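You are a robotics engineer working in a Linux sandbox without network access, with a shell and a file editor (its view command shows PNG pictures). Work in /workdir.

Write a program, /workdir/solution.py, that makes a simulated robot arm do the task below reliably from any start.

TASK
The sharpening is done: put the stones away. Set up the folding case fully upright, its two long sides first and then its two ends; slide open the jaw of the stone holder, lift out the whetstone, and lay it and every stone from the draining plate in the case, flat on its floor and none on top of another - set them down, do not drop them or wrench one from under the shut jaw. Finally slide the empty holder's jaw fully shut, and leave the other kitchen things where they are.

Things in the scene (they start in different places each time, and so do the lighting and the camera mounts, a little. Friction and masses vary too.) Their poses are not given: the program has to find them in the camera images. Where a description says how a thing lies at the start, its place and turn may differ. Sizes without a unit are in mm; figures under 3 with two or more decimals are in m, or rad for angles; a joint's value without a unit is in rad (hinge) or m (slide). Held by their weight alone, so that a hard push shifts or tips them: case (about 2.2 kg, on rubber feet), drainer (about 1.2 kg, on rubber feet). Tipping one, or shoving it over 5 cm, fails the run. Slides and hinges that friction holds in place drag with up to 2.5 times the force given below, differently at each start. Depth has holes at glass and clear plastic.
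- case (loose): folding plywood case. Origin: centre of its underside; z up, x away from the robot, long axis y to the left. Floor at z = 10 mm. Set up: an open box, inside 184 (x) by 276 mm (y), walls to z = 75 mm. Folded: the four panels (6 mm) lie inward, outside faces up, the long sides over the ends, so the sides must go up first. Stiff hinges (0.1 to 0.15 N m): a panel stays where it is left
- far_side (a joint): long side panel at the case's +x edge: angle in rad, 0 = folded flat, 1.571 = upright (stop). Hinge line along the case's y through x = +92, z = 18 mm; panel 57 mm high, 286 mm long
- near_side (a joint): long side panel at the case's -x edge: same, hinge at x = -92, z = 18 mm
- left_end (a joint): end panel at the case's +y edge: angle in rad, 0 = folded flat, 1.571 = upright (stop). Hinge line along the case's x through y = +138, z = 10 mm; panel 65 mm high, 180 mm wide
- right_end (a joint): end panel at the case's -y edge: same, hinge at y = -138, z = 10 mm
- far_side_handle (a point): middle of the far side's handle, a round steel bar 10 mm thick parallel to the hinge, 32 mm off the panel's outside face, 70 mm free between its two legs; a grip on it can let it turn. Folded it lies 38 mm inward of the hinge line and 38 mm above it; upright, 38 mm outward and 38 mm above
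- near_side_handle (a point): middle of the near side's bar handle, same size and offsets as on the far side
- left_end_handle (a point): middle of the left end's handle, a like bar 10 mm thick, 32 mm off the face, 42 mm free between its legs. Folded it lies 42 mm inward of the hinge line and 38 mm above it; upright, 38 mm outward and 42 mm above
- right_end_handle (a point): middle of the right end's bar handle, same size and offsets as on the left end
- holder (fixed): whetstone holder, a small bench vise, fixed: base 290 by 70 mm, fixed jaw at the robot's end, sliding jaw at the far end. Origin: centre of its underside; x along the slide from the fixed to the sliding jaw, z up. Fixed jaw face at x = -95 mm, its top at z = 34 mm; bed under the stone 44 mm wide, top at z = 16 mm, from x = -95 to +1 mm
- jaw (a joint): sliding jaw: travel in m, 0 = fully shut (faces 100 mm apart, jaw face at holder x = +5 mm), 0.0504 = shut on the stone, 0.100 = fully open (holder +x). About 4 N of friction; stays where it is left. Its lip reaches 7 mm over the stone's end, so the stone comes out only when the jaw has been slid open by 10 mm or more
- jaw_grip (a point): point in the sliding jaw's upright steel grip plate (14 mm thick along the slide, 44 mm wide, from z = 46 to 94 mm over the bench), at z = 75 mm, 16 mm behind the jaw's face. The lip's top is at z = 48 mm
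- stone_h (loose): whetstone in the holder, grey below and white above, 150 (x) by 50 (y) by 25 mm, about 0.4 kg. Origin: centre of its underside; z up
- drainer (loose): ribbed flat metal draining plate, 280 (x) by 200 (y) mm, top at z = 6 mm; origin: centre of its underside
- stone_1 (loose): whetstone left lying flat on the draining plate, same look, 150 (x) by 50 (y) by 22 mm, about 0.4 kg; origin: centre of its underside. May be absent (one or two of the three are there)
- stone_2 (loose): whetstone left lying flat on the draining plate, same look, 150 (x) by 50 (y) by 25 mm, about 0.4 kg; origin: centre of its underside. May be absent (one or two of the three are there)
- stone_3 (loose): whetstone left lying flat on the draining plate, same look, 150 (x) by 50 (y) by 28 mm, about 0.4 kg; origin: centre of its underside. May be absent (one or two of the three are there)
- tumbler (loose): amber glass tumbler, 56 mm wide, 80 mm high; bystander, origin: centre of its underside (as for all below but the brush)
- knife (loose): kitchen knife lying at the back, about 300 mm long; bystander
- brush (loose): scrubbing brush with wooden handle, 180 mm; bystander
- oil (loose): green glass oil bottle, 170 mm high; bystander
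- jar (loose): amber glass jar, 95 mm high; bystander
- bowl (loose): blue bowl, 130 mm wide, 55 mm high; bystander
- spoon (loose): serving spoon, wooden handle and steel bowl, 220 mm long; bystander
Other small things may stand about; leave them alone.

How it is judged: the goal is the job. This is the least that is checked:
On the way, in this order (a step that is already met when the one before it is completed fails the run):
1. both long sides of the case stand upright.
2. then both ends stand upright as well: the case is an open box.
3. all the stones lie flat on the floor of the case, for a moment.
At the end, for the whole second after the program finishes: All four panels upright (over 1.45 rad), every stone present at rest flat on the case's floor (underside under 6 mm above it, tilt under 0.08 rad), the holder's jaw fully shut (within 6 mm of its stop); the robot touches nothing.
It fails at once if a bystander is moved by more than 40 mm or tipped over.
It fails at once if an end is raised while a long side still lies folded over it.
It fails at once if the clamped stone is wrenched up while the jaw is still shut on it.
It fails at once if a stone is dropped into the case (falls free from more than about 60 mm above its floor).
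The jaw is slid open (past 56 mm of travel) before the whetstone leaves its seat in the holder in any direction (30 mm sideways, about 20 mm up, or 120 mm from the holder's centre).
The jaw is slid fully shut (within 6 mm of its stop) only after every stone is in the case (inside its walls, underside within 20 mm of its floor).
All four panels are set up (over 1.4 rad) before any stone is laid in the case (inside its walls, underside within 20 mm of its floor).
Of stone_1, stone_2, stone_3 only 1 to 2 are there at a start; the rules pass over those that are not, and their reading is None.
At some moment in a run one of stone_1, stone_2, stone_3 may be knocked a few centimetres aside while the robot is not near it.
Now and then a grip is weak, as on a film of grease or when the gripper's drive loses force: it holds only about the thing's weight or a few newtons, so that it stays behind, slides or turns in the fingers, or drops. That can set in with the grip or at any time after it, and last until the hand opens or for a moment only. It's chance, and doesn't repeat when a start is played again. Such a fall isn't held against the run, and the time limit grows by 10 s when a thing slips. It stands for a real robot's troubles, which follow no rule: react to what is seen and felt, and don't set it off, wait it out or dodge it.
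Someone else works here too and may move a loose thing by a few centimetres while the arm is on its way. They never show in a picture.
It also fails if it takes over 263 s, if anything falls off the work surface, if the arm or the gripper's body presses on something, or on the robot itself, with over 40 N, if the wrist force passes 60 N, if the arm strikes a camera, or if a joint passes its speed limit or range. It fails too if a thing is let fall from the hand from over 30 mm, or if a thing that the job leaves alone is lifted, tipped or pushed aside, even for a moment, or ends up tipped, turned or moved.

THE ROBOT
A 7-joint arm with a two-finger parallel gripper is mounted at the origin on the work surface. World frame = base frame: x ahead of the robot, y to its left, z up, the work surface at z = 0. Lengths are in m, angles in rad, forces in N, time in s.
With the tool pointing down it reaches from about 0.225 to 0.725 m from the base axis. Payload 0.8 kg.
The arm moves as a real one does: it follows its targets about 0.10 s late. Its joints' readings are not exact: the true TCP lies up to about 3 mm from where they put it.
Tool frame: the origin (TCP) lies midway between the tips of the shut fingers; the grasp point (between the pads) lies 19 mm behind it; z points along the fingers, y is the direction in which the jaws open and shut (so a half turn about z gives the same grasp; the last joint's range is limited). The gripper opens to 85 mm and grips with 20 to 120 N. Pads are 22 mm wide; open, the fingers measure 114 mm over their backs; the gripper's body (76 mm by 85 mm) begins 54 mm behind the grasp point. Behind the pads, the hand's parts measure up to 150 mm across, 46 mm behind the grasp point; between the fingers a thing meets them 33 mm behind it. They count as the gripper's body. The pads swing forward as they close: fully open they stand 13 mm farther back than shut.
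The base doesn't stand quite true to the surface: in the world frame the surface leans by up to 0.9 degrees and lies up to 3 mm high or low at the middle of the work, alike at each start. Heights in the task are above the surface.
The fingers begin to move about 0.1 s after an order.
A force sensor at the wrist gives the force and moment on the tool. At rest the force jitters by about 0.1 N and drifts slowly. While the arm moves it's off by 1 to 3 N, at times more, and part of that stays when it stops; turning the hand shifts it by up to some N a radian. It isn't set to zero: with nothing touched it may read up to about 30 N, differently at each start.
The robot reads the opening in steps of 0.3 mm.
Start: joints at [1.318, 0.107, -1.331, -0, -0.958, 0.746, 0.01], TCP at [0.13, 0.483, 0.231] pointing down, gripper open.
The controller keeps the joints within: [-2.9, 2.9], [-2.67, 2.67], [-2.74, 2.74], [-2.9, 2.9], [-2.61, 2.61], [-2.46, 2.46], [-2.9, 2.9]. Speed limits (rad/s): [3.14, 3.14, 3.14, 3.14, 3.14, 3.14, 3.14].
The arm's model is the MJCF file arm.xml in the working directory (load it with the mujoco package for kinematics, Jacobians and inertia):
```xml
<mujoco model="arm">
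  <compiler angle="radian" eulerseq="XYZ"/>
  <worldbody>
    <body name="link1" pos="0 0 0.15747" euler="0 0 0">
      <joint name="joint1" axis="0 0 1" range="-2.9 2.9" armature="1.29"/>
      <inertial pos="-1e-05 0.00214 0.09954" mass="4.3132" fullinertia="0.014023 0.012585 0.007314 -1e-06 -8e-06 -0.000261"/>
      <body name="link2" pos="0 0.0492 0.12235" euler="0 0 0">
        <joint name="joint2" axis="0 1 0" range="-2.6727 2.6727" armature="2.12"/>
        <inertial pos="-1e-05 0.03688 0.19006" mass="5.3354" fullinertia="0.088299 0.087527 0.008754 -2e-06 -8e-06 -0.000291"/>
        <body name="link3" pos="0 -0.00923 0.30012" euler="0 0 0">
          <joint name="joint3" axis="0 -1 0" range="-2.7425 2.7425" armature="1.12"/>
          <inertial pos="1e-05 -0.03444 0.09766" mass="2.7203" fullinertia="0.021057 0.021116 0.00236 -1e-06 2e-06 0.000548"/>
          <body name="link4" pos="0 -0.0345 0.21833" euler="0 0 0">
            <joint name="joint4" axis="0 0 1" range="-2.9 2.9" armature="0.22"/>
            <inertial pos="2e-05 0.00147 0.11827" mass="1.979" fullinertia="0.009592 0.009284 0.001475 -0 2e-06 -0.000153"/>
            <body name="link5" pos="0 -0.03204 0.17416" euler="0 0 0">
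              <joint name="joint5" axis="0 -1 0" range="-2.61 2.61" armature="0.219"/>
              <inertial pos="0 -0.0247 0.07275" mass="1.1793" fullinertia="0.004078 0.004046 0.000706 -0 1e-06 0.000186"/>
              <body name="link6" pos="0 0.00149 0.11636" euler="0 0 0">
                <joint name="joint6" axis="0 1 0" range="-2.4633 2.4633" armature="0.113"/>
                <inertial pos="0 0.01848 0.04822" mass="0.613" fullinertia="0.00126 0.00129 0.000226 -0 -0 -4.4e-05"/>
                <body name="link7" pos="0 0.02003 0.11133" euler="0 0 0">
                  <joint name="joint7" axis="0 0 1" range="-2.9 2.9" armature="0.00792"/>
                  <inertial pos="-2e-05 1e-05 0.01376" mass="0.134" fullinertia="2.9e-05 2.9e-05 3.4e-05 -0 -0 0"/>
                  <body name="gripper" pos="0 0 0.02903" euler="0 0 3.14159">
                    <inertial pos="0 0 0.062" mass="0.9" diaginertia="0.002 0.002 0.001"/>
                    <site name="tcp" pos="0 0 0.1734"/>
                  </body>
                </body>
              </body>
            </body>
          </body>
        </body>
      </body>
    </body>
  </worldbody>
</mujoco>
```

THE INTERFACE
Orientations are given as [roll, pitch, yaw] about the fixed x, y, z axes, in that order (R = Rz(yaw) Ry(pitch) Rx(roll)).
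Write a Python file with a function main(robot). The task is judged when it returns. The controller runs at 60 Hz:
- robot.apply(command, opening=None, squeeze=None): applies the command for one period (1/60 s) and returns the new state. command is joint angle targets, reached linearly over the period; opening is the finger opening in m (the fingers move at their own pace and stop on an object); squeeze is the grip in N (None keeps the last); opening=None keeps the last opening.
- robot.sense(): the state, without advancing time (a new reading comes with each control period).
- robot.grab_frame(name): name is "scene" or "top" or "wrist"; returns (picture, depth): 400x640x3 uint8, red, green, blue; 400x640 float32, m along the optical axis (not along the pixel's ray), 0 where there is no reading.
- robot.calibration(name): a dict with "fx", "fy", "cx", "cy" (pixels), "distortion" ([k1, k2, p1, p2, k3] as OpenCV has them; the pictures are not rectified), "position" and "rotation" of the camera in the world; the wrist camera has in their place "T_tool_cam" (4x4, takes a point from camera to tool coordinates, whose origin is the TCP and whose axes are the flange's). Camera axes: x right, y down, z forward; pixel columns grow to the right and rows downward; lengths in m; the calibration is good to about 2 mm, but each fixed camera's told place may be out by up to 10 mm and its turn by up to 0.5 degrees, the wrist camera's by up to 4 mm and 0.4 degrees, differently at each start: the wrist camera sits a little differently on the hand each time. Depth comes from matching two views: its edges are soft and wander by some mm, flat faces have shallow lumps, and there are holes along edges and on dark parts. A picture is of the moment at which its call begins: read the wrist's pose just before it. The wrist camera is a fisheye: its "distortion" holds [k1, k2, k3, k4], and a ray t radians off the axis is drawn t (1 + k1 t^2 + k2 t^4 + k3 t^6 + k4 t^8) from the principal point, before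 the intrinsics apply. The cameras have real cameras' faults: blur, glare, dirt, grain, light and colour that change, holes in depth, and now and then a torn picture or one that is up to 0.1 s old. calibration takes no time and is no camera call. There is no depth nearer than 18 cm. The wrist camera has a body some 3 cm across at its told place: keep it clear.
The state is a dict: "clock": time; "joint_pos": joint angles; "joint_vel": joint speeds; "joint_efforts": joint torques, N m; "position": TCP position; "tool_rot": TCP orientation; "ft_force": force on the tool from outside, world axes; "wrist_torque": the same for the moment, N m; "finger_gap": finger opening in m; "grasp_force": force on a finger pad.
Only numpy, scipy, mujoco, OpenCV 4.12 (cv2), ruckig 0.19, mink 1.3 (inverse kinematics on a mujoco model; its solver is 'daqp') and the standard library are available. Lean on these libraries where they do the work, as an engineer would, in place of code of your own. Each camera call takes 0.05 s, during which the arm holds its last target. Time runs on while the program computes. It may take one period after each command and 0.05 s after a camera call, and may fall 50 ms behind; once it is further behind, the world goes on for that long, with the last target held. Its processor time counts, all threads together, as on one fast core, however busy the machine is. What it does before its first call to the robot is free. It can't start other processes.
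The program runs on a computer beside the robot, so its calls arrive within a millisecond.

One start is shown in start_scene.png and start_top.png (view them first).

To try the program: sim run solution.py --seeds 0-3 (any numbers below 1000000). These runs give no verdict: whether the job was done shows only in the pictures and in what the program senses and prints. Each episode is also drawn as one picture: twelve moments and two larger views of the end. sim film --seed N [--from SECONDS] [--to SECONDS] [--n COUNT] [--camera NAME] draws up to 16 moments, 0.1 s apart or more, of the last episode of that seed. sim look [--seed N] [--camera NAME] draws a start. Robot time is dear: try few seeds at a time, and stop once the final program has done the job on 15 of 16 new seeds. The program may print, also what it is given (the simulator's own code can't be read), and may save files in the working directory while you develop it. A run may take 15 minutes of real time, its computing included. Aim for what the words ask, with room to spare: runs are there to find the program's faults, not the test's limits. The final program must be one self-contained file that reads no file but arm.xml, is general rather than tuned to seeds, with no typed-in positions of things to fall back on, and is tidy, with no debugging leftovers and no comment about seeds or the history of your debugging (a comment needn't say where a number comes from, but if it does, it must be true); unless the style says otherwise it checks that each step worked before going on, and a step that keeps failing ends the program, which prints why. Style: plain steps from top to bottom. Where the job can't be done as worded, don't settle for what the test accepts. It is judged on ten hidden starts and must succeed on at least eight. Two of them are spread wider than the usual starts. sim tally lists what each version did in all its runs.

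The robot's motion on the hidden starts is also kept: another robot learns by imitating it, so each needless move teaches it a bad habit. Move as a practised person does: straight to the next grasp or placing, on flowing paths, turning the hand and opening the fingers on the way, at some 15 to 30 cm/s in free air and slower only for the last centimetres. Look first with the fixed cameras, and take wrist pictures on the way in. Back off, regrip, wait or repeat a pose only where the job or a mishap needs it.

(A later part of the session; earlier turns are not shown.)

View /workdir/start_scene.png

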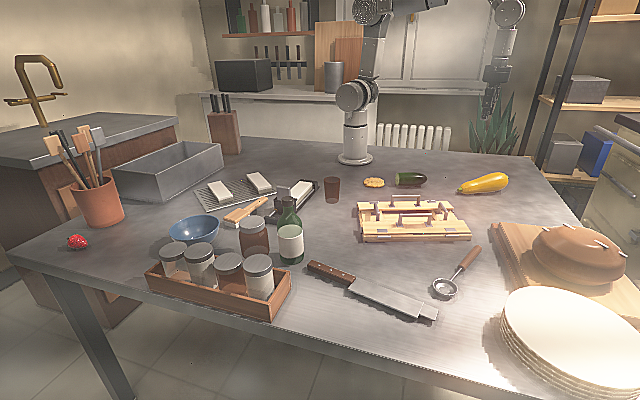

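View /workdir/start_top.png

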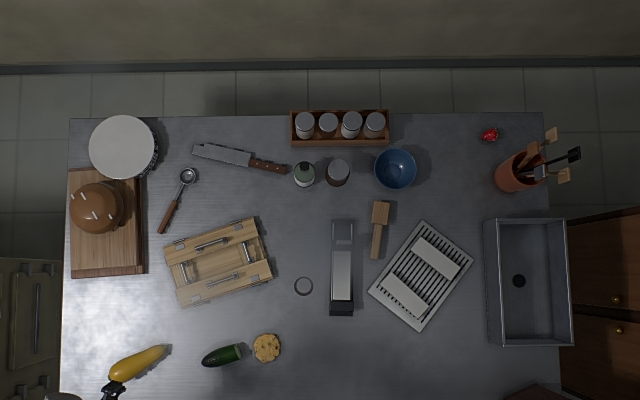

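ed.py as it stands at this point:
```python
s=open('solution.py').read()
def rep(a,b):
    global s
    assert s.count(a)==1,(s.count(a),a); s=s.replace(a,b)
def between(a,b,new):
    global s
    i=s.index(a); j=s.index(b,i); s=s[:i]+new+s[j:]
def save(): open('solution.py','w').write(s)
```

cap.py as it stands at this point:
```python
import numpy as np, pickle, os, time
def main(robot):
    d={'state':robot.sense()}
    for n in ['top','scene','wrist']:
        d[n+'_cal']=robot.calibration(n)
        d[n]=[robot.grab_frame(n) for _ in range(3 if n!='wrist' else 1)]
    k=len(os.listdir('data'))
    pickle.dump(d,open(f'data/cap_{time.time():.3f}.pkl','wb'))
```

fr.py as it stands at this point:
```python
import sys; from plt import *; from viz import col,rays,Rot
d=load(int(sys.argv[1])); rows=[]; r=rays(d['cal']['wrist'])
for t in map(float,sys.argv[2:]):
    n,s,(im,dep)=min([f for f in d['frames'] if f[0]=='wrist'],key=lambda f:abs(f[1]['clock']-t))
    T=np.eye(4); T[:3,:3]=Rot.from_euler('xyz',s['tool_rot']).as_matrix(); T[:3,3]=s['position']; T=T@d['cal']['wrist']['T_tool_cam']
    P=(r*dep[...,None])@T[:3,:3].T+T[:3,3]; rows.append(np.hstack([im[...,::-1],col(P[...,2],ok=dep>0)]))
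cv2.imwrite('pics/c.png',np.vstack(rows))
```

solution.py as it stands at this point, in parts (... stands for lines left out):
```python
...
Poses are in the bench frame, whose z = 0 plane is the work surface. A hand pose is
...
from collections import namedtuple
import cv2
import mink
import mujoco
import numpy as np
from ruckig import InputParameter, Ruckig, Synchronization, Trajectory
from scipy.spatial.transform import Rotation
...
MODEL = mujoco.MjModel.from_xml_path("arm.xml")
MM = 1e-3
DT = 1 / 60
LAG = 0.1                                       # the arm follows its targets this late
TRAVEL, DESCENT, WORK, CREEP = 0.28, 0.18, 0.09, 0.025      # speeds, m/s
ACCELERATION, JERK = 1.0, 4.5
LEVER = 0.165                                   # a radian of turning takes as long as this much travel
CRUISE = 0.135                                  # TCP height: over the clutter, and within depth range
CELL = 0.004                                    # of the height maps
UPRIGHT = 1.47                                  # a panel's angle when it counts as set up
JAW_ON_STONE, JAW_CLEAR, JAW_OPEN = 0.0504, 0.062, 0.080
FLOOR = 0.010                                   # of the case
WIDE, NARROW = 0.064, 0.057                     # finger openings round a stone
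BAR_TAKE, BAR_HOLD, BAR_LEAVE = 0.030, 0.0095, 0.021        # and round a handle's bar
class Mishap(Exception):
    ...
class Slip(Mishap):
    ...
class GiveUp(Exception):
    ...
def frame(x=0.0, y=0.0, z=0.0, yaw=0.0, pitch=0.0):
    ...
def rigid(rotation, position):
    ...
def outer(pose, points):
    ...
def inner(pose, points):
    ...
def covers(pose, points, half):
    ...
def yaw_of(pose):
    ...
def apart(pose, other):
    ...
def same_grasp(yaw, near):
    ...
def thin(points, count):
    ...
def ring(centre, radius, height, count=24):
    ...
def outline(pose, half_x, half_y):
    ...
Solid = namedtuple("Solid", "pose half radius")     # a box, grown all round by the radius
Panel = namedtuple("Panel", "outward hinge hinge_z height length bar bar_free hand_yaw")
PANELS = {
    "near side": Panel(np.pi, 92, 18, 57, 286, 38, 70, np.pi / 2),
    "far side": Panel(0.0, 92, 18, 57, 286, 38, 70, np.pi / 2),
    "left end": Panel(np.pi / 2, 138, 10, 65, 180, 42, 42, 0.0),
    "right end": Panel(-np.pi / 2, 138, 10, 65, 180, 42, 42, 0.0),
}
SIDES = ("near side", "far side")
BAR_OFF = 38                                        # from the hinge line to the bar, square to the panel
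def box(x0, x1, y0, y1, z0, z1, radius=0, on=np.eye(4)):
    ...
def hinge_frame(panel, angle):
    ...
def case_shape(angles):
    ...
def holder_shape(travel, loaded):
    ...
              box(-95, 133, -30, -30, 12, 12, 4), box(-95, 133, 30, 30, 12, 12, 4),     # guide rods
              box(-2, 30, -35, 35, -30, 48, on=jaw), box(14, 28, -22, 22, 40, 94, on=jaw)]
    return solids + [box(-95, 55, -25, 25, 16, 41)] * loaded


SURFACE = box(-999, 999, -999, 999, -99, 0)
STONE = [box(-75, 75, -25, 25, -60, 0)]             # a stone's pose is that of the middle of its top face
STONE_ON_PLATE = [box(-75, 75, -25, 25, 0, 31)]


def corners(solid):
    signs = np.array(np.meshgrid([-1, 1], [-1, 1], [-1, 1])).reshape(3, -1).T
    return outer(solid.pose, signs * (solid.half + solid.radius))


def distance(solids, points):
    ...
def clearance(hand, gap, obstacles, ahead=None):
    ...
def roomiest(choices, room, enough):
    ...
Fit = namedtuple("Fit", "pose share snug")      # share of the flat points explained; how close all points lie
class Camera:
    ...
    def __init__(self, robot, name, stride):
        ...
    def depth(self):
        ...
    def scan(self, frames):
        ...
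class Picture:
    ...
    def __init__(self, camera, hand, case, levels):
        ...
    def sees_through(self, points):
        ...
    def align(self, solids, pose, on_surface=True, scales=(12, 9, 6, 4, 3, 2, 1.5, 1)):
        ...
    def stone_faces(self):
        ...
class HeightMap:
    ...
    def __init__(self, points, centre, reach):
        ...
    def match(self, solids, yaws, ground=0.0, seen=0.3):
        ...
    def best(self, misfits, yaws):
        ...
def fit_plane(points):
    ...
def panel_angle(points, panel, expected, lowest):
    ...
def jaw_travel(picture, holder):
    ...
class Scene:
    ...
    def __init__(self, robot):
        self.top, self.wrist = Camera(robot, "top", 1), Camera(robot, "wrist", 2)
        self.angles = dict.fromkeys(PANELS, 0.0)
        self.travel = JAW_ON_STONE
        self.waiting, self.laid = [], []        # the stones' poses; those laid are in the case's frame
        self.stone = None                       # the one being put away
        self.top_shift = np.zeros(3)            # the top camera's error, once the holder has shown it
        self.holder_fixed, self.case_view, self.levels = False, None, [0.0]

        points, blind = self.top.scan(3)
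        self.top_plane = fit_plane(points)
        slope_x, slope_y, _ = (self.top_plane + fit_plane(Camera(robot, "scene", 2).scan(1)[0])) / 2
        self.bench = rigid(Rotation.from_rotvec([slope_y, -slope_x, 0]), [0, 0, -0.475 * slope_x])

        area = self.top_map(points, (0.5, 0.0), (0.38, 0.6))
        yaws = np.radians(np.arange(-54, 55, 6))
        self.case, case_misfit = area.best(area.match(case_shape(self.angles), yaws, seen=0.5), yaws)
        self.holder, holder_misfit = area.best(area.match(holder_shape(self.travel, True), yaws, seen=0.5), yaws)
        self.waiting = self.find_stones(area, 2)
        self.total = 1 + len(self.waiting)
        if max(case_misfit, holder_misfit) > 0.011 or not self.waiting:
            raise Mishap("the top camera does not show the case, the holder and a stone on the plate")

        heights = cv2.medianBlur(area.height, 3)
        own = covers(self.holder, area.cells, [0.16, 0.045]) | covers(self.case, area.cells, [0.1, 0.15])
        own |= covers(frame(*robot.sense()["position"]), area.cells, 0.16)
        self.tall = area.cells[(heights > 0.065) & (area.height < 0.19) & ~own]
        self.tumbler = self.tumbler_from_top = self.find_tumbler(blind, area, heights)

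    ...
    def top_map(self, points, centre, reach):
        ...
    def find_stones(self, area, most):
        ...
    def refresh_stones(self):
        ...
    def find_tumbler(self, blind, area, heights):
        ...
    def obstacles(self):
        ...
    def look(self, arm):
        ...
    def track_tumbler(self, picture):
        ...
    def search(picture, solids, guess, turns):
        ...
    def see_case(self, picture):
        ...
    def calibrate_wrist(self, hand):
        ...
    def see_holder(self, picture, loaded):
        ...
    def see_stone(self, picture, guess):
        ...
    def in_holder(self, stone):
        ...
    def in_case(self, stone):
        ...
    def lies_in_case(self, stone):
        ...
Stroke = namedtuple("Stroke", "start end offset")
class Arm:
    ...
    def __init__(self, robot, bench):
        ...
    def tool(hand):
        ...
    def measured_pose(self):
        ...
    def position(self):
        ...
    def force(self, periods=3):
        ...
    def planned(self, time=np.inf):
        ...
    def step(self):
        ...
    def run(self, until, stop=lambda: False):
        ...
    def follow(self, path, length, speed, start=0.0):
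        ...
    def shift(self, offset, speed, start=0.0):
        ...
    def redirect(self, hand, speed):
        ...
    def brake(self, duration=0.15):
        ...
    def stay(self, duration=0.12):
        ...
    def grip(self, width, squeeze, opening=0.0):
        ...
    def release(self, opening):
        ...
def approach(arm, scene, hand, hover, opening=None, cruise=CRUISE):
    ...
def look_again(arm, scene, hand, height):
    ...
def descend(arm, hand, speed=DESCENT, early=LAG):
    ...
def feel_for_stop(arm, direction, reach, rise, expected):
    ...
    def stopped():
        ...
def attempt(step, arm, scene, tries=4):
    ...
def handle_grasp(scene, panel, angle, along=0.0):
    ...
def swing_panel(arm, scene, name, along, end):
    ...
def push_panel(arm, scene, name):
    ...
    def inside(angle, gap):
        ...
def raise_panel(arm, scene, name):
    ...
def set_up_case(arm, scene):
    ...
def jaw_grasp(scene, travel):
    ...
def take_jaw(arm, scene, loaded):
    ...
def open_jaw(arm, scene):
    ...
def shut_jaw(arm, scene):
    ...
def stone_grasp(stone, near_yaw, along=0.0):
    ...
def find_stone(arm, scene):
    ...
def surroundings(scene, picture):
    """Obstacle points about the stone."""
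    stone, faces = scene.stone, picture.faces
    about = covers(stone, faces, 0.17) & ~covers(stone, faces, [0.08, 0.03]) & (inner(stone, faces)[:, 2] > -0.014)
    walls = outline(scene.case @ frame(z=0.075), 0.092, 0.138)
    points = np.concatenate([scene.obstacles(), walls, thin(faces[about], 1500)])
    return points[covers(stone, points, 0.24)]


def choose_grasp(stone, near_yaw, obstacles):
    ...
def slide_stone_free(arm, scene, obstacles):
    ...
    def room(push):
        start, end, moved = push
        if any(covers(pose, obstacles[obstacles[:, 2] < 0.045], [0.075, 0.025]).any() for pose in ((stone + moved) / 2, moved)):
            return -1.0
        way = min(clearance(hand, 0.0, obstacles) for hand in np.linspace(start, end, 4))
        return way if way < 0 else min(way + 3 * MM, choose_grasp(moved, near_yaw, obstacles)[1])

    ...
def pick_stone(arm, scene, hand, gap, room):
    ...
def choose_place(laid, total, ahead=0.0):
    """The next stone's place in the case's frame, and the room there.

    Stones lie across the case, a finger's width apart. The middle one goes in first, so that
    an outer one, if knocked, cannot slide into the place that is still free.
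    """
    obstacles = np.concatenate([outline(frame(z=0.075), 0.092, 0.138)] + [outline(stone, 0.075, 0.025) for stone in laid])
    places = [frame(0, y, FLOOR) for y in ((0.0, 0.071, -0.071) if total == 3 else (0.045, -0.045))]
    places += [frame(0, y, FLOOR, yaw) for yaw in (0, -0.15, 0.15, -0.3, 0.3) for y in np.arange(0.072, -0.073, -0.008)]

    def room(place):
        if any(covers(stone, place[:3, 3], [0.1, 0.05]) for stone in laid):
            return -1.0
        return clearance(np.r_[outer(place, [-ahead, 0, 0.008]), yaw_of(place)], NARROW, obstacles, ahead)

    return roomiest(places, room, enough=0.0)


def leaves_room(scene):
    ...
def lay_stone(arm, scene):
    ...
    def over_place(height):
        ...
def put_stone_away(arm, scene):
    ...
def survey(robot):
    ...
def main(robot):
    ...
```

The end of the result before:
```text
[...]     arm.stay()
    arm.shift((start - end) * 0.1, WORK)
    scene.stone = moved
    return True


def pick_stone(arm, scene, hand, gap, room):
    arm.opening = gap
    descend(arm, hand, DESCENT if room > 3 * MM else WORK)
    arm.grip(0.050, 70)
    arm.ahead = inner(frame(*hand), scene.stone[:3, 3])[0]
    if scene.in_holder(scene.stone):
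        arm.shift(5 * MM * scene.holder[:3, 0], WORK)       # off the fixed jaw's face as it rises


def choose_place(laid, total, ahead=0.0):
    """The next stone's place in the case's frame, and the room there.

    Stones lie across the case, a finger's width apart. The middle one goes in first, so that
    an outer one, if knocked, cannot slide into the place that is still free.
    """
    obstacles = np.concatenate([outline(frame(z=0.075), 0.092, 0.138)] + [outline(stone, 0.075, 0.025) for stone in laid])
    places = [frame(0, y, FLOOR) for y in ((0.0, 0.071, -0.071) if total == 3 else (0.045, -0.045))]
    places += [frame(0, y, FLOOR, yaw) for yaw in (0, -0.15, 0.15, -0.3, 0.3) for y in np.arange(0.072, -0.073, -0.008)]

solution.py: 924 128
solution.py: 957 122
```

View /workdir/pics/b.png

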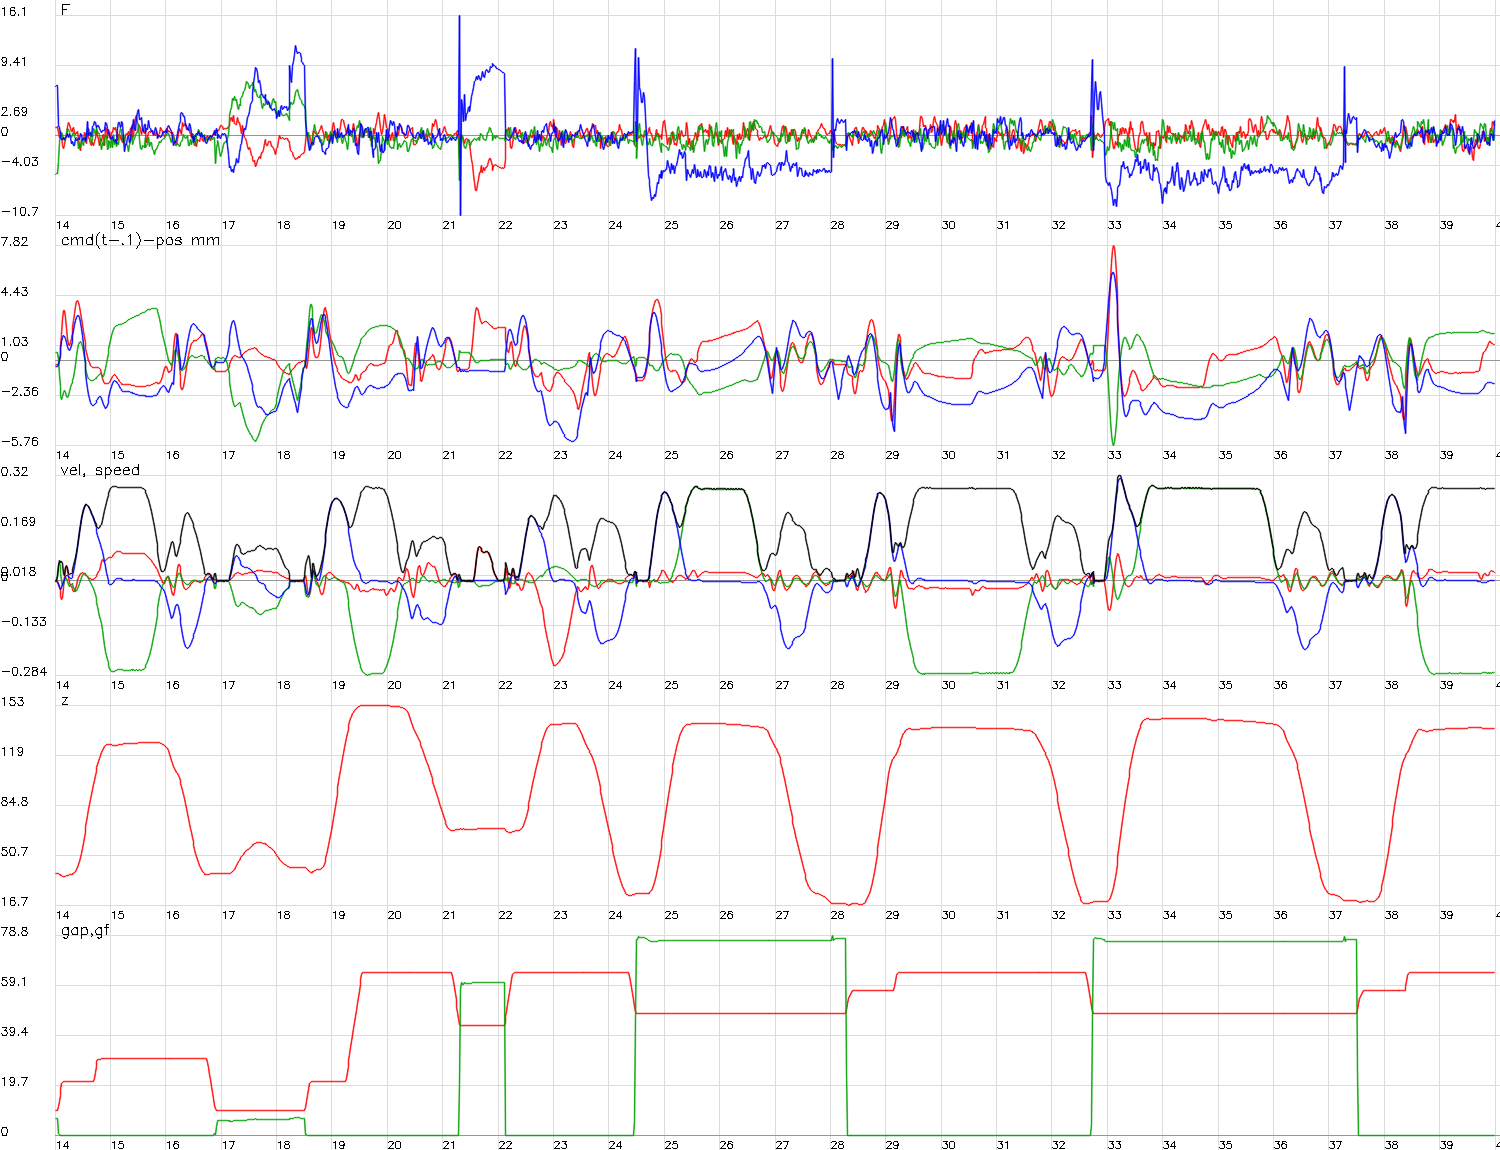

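```bash
cd /workdir; python - <<'E'
from ed import *
rep("""        if any(covers(pose, obstacles[obstacles[:, 2] < 0.045], [0.075, 0.025]).any() for pose in ((stone + moved) / 2, moved)):
""","""        low = obstacles[obstacles[:, 2] < 0.045]
        if any(covers(pose, low, [0.075, 0.025]).any() for pose in ((stone + moved) / 2, moved)):
""")
rep("""    obstacles = np.concatenate([outline(frame(z=0.075), 0.092, 0.138)] + [outline(stone, 0.075, 0.025) for stone in laid])
""","""    obstacles = np.concatenate([WALL_TOPS] + [outline(stone, 0.075, 0.025) for stone in laid])
""")
rep("""    walls = outline(scene.case @ frame(z=0.075), 0.092, 0.138)
    points = np.concatenate([scene.obstacles(), walls, thin""","""    points = np.concatenate([scene.obstacles(), outer(scene.case, WALL_TOPS), thin""")
rep("STONE_ON_PLATE = [box(-75, 75, -25, 25, 0, 31)]\n","STONE_ON_PLATE = [box(-75, 75, -25, 25, 0, 31)]\nWALL_TOPS = outline(frame(z=75 * MM), 92 * MM, 138 * MM)\n")
rep("""        own |= covers(frame(*robot.sense()["position"]), area.cells, 0.16)
""","""        own |= covers(frame(*robot.sense()["position"]), area.cells, 0.16)      # the hand itself
""")
rep("""        self.holder_fixed, self.case_view, self.levels = False, None, [0.0]
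""","""        self.holder_fixed = False               # whether the wrist camera has measured the holder
        self.case_view = None                   # hand pose and the case's place in the last wrist picture of it
        self.levels = [0.0]                     # the surface's height in the wrist pictures so far
""")
save()
E
mkdir -p old; mv data/s*.pkl old/; sim run cap.py --seeds 100-129 | grep -c ran
cat > sv.py <<'E'
import pickle,glob,numpy as np,solution as S,cv2
np.set_printoptions(precision=0,suppress=True,linewidth=200)
class R:
    def __init__(s,d): s.d=d; s.k=0
    def sense(s): return s.d['state']
    def calibration(s,n): return s.d[n+'_cal']
    def grab_frame(s,n): s.k+=1; return s.d[n][s.k%len(s.d[n])]
ms=[]; b=S.HeightMap.best
def best(*a): r=b(*a); ms.append(r[1]); return r
S.HeightMap.best=best; ims=[]
for f in sorted(glob.glob('data/cap*.pkl')):
    d=pickle.load(open(f,'rb')); ms.clear(); sc=S.Scene(R(d)); ob=sc.obstacles()
    rooms=[max(S.clearance(S.handle_grasp(sc,p,np.pi/2,a*(p.bar_free/2-16)*1e-3),.021,ob) for a in(-1,0,1)) for p in S.PANELS.values()]
    st=[sc.holder@S.frame(-.02,0,.041)]+sc.waiting; rs=[]
    for x in st: rs.append(S.choose_grasp(x,0,np.concatenate([ob]+[S.outline(o,.075,.025) for o in st if o is not x]))[1])
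    print(np.array(ms)*1e3,'case',sc.case[:2,3]*1e3,round(np.degrees(S.yaw_of(sc.case))),'hold',sc.holder[:2,3]*1e3,'tumb',S.inner(sc.case,sc.tumbler)[:2]*1e3,'handles',np.array(rooms)*1e3,'stones',np.array(rs)*1e3)
    im=d['top'][0][0][...,::-1].copy()
    for P,c in [(S.ring(sc.tumbler,.028,.08),(0,0,255)),(S.outline(sc.case,.1,.145),(255,0,0))]+[(S.outline(x,.075,.025),(0,255,0)) for x in st]:
        L=S.inner(sc.top.mount,P); uv=(L/L[:,2:])@sc.top.matrix.T; im[uv[:,1].astype(int),uv[:,0].astype(int)]=c
    ims.append(im[150:345,160:480])
cv2.imwrite('pics/c.png',np.vstack([np.hstack(ims[k:k+5]) for k in range(0,30,5)]))
rng=np.random.default_rng(0); a=S.Arm.__new__(S.Arm); bad=0
for i in range(20000):
    a.rest=rng.uniform(-1,1,5); a.strokes=[]; a.time=rng.uniform(0,50)
    e=a.shift(rng.normal(0,.1,5)*(rng.random(5)<.6),.28); e=max(e,a.shift([0,0,-.03],.18,e-.22)); a.time=rng.uniform(a.time,e+.1)
    g=a.planned()+rng.normal(0,1,5)*10.**rng.integers(-9,0,5)*(rng.random(5)<.7)
    try: a.redirect(g,rng.choice([.09,.18])); assert np.abs(a.planned()-g).max()<1e-5
    except Exception as x: bad+=1; err=x
print('ruckig failures',bad, err if bad else '')
E
python sv.py
```

View /workdir/pics/c.png

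```text
30
[ 5.  6.  4. 13.] case [460. 272.] 18 hold [ 544. -196.] tumb [-102. -198.] handles [175. 218. 203.  65.] stones [56. 85.]
[ 5.  6.  4. 12.] case [564. 260.] 12 hold [460. -12.] tumb [-120. -163.] handles [140. 234.  99.  33.] stones [ 10. 161.]
[5. 6. 3. 4.] case [560. 276.] 18 hold [544.  32.] tumb [-111. -330.] handles [288. 170. 100. 129.] stones [17. 30. 59.]
[ 5.  6.  3. 11.] case [572. 164.] 6 hold [536. -64.] tumb [-138.  -86.] handles [ 63. 125. 137.  72.] stones [55. 76.]
[ 5.  5.  3. 12.] case [440. 320.] 12 hold [496.  36.] tumb [-142. -150.] handles [127. 183. 163. 105.] stones [111. 173.]
[4. 7. 3. 4.] case [432. 300.] 12 hold [ 572. -180.] tumb [ -74. -213.] handles [191. 191. 186.  37.] stones [99. 64. 27.]
[ 4.  6.  4. 12.] case [604. 132.] 18 hold [ 616. -188.] tumb [-189.  -39.] handles [ 23.  62. 183.  68.] stones [110. 115.]
[4. 6. 4. 4.] case [580. 136.] 12 hold [ 584. -176.] tumb [-211.  -70.] handles [ 60.  58. 200. 133.] stones [105.  88.  21.]
[ 5.  5.  3. 12.] case [464. 232.] 12 hold [ 524. -168.] tumb [-105. -186.] handles [163. 194. 173.  68.] stones [129. 136.]
[ 4.  6.  4. 11.] case [516. 164.] 18 hold [468. -92.] tumb [-140. -119.] handles [ 96. 189. 204.  48.] stones [  8. 172.]
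[4. 5. 3. 4.] case [444. 264.] 12 hold [460. -40.] tumb [-204. -153.] handles [135. 220. 175. 167.] stones [126.  83.  45.]
[5. 6. 4. 5.] case [516. 120.] 12 hold [ 432. -112.] tumb [-192.  -94.] handles [ 75.  68. 217. 151.] stones [34. 67. 26.]
[ 5.  6.  4. 13.] case [556. 204.] 6 hold [ 536. -192.] tumb [-111. -173.] handles [151. 122. 130.  72.] stones [ 76. 107.]
[5. 6. 4. 5.] case [552. 280.] 12 hold [592. -16.] tumb [-133. -144.] handles [121. 222.  98.  91.] stones [ 96. 120.  73.]
[ 4.  6.  4. 12.] case [508. 212.] 18 hold [ 500. -104.] tumb [-169. -130.] handles [107. 195. 168.  68.] stones [ 84. 119.]
[4. 6. 4. 4.] case [456. 232.] 18 hold [460. -68.] tumb [-193.  -63.] handles [ 46. 213. 213. 172.] stones [69. 23. 50.]
[5. 5. 3. 5.] case [544. 296.] 24 hold [616.  12.] tumb [-250. -178.] handles [174. 186. 129.  59.] stones [112.  92.  79.]
[5. 6. 4. 5.] case [456. 224.] 12 hold [444. -36.] tumb [-158. -109.] handles [ 87. 207. 191. 125.] stones [71. 14.  7.]
[5. 6. 4. 5.] case [452. 264.] 12 hold [504.   4.] tumb [-132. -119.] handles [ 96. 196. 177.  97.] stones [106.  38.  38.]
[5. 6. 3. 4.] case [488. 204.] 6 hold [ 468. -144.] tumb [ -85. -192.] handles [170. 129. 162.  48.] stones [51. 27. 27.]
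[ 4.  5.  4. 14.] case [564. 196.] 18 hold [ 600. -212.] tumb [-207. -118.] handles [102. 152. 144.  72.] stones [144.  58.]
[ 5.  6.  3. 12.] case [556. 152.] 18 hold [ 436. -132.] tumb [-188.  -74.] handles [ 54. 160. 180.  52.] stones [ 60. 100.]
[ 5.  5.  4. 12.] case [532. 176.] 12 hold [ 544. -156.] tumb [-141. -125.] handles [102. 102. 158. 100.] stones [120. 124.]
[5. 6. 3. 4.] case [592. 184.] 12 hold [552. -92.] tumb [-127. -116.] handles [ 93. 105. 143.  74.] stones [46. 59. 38.]
[ 4.  5.  4. 11.] case [552. 164.] 18 hold [644. -84.] tumb [-169. -118.] handles [ 95. 146. 198.  70.] stones [31. 56.]
[ 5.  5.  3. 11.] case [492. 220.] 12 hold [460. -68.] tumb [-242. -157.] handles [152. 206. 158. 123.] stones [108. 117.]
[ 6.  6.  5. 11.] case [512. 216.] 12 hold [500. -24.] tumb [-124. -121.] handles [ 98. 176. 150.  89.] stones [ 28. 159.]
[4. 6. 4. 4.] case [456. 260.] 12 hold [588. -36.] tumb [-134. -131.] handles [108. 205. 180.  98.] stones [112.  18.  18.]
[ 4.  5.  4. 11.] case [552. 260.] 12 hold [ 624. -144.] tumb [-197. -179.] handles [159. 206.  94.  91.] stones [115.  96.]
[5. 5. 4. 5.] case [468. 228.] 18 hold [ 480. -184.] tumb [-140. -160.] handles [137. 185. 194. 103.] stones [44. 35. 40.]
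ruckig failures 0
```

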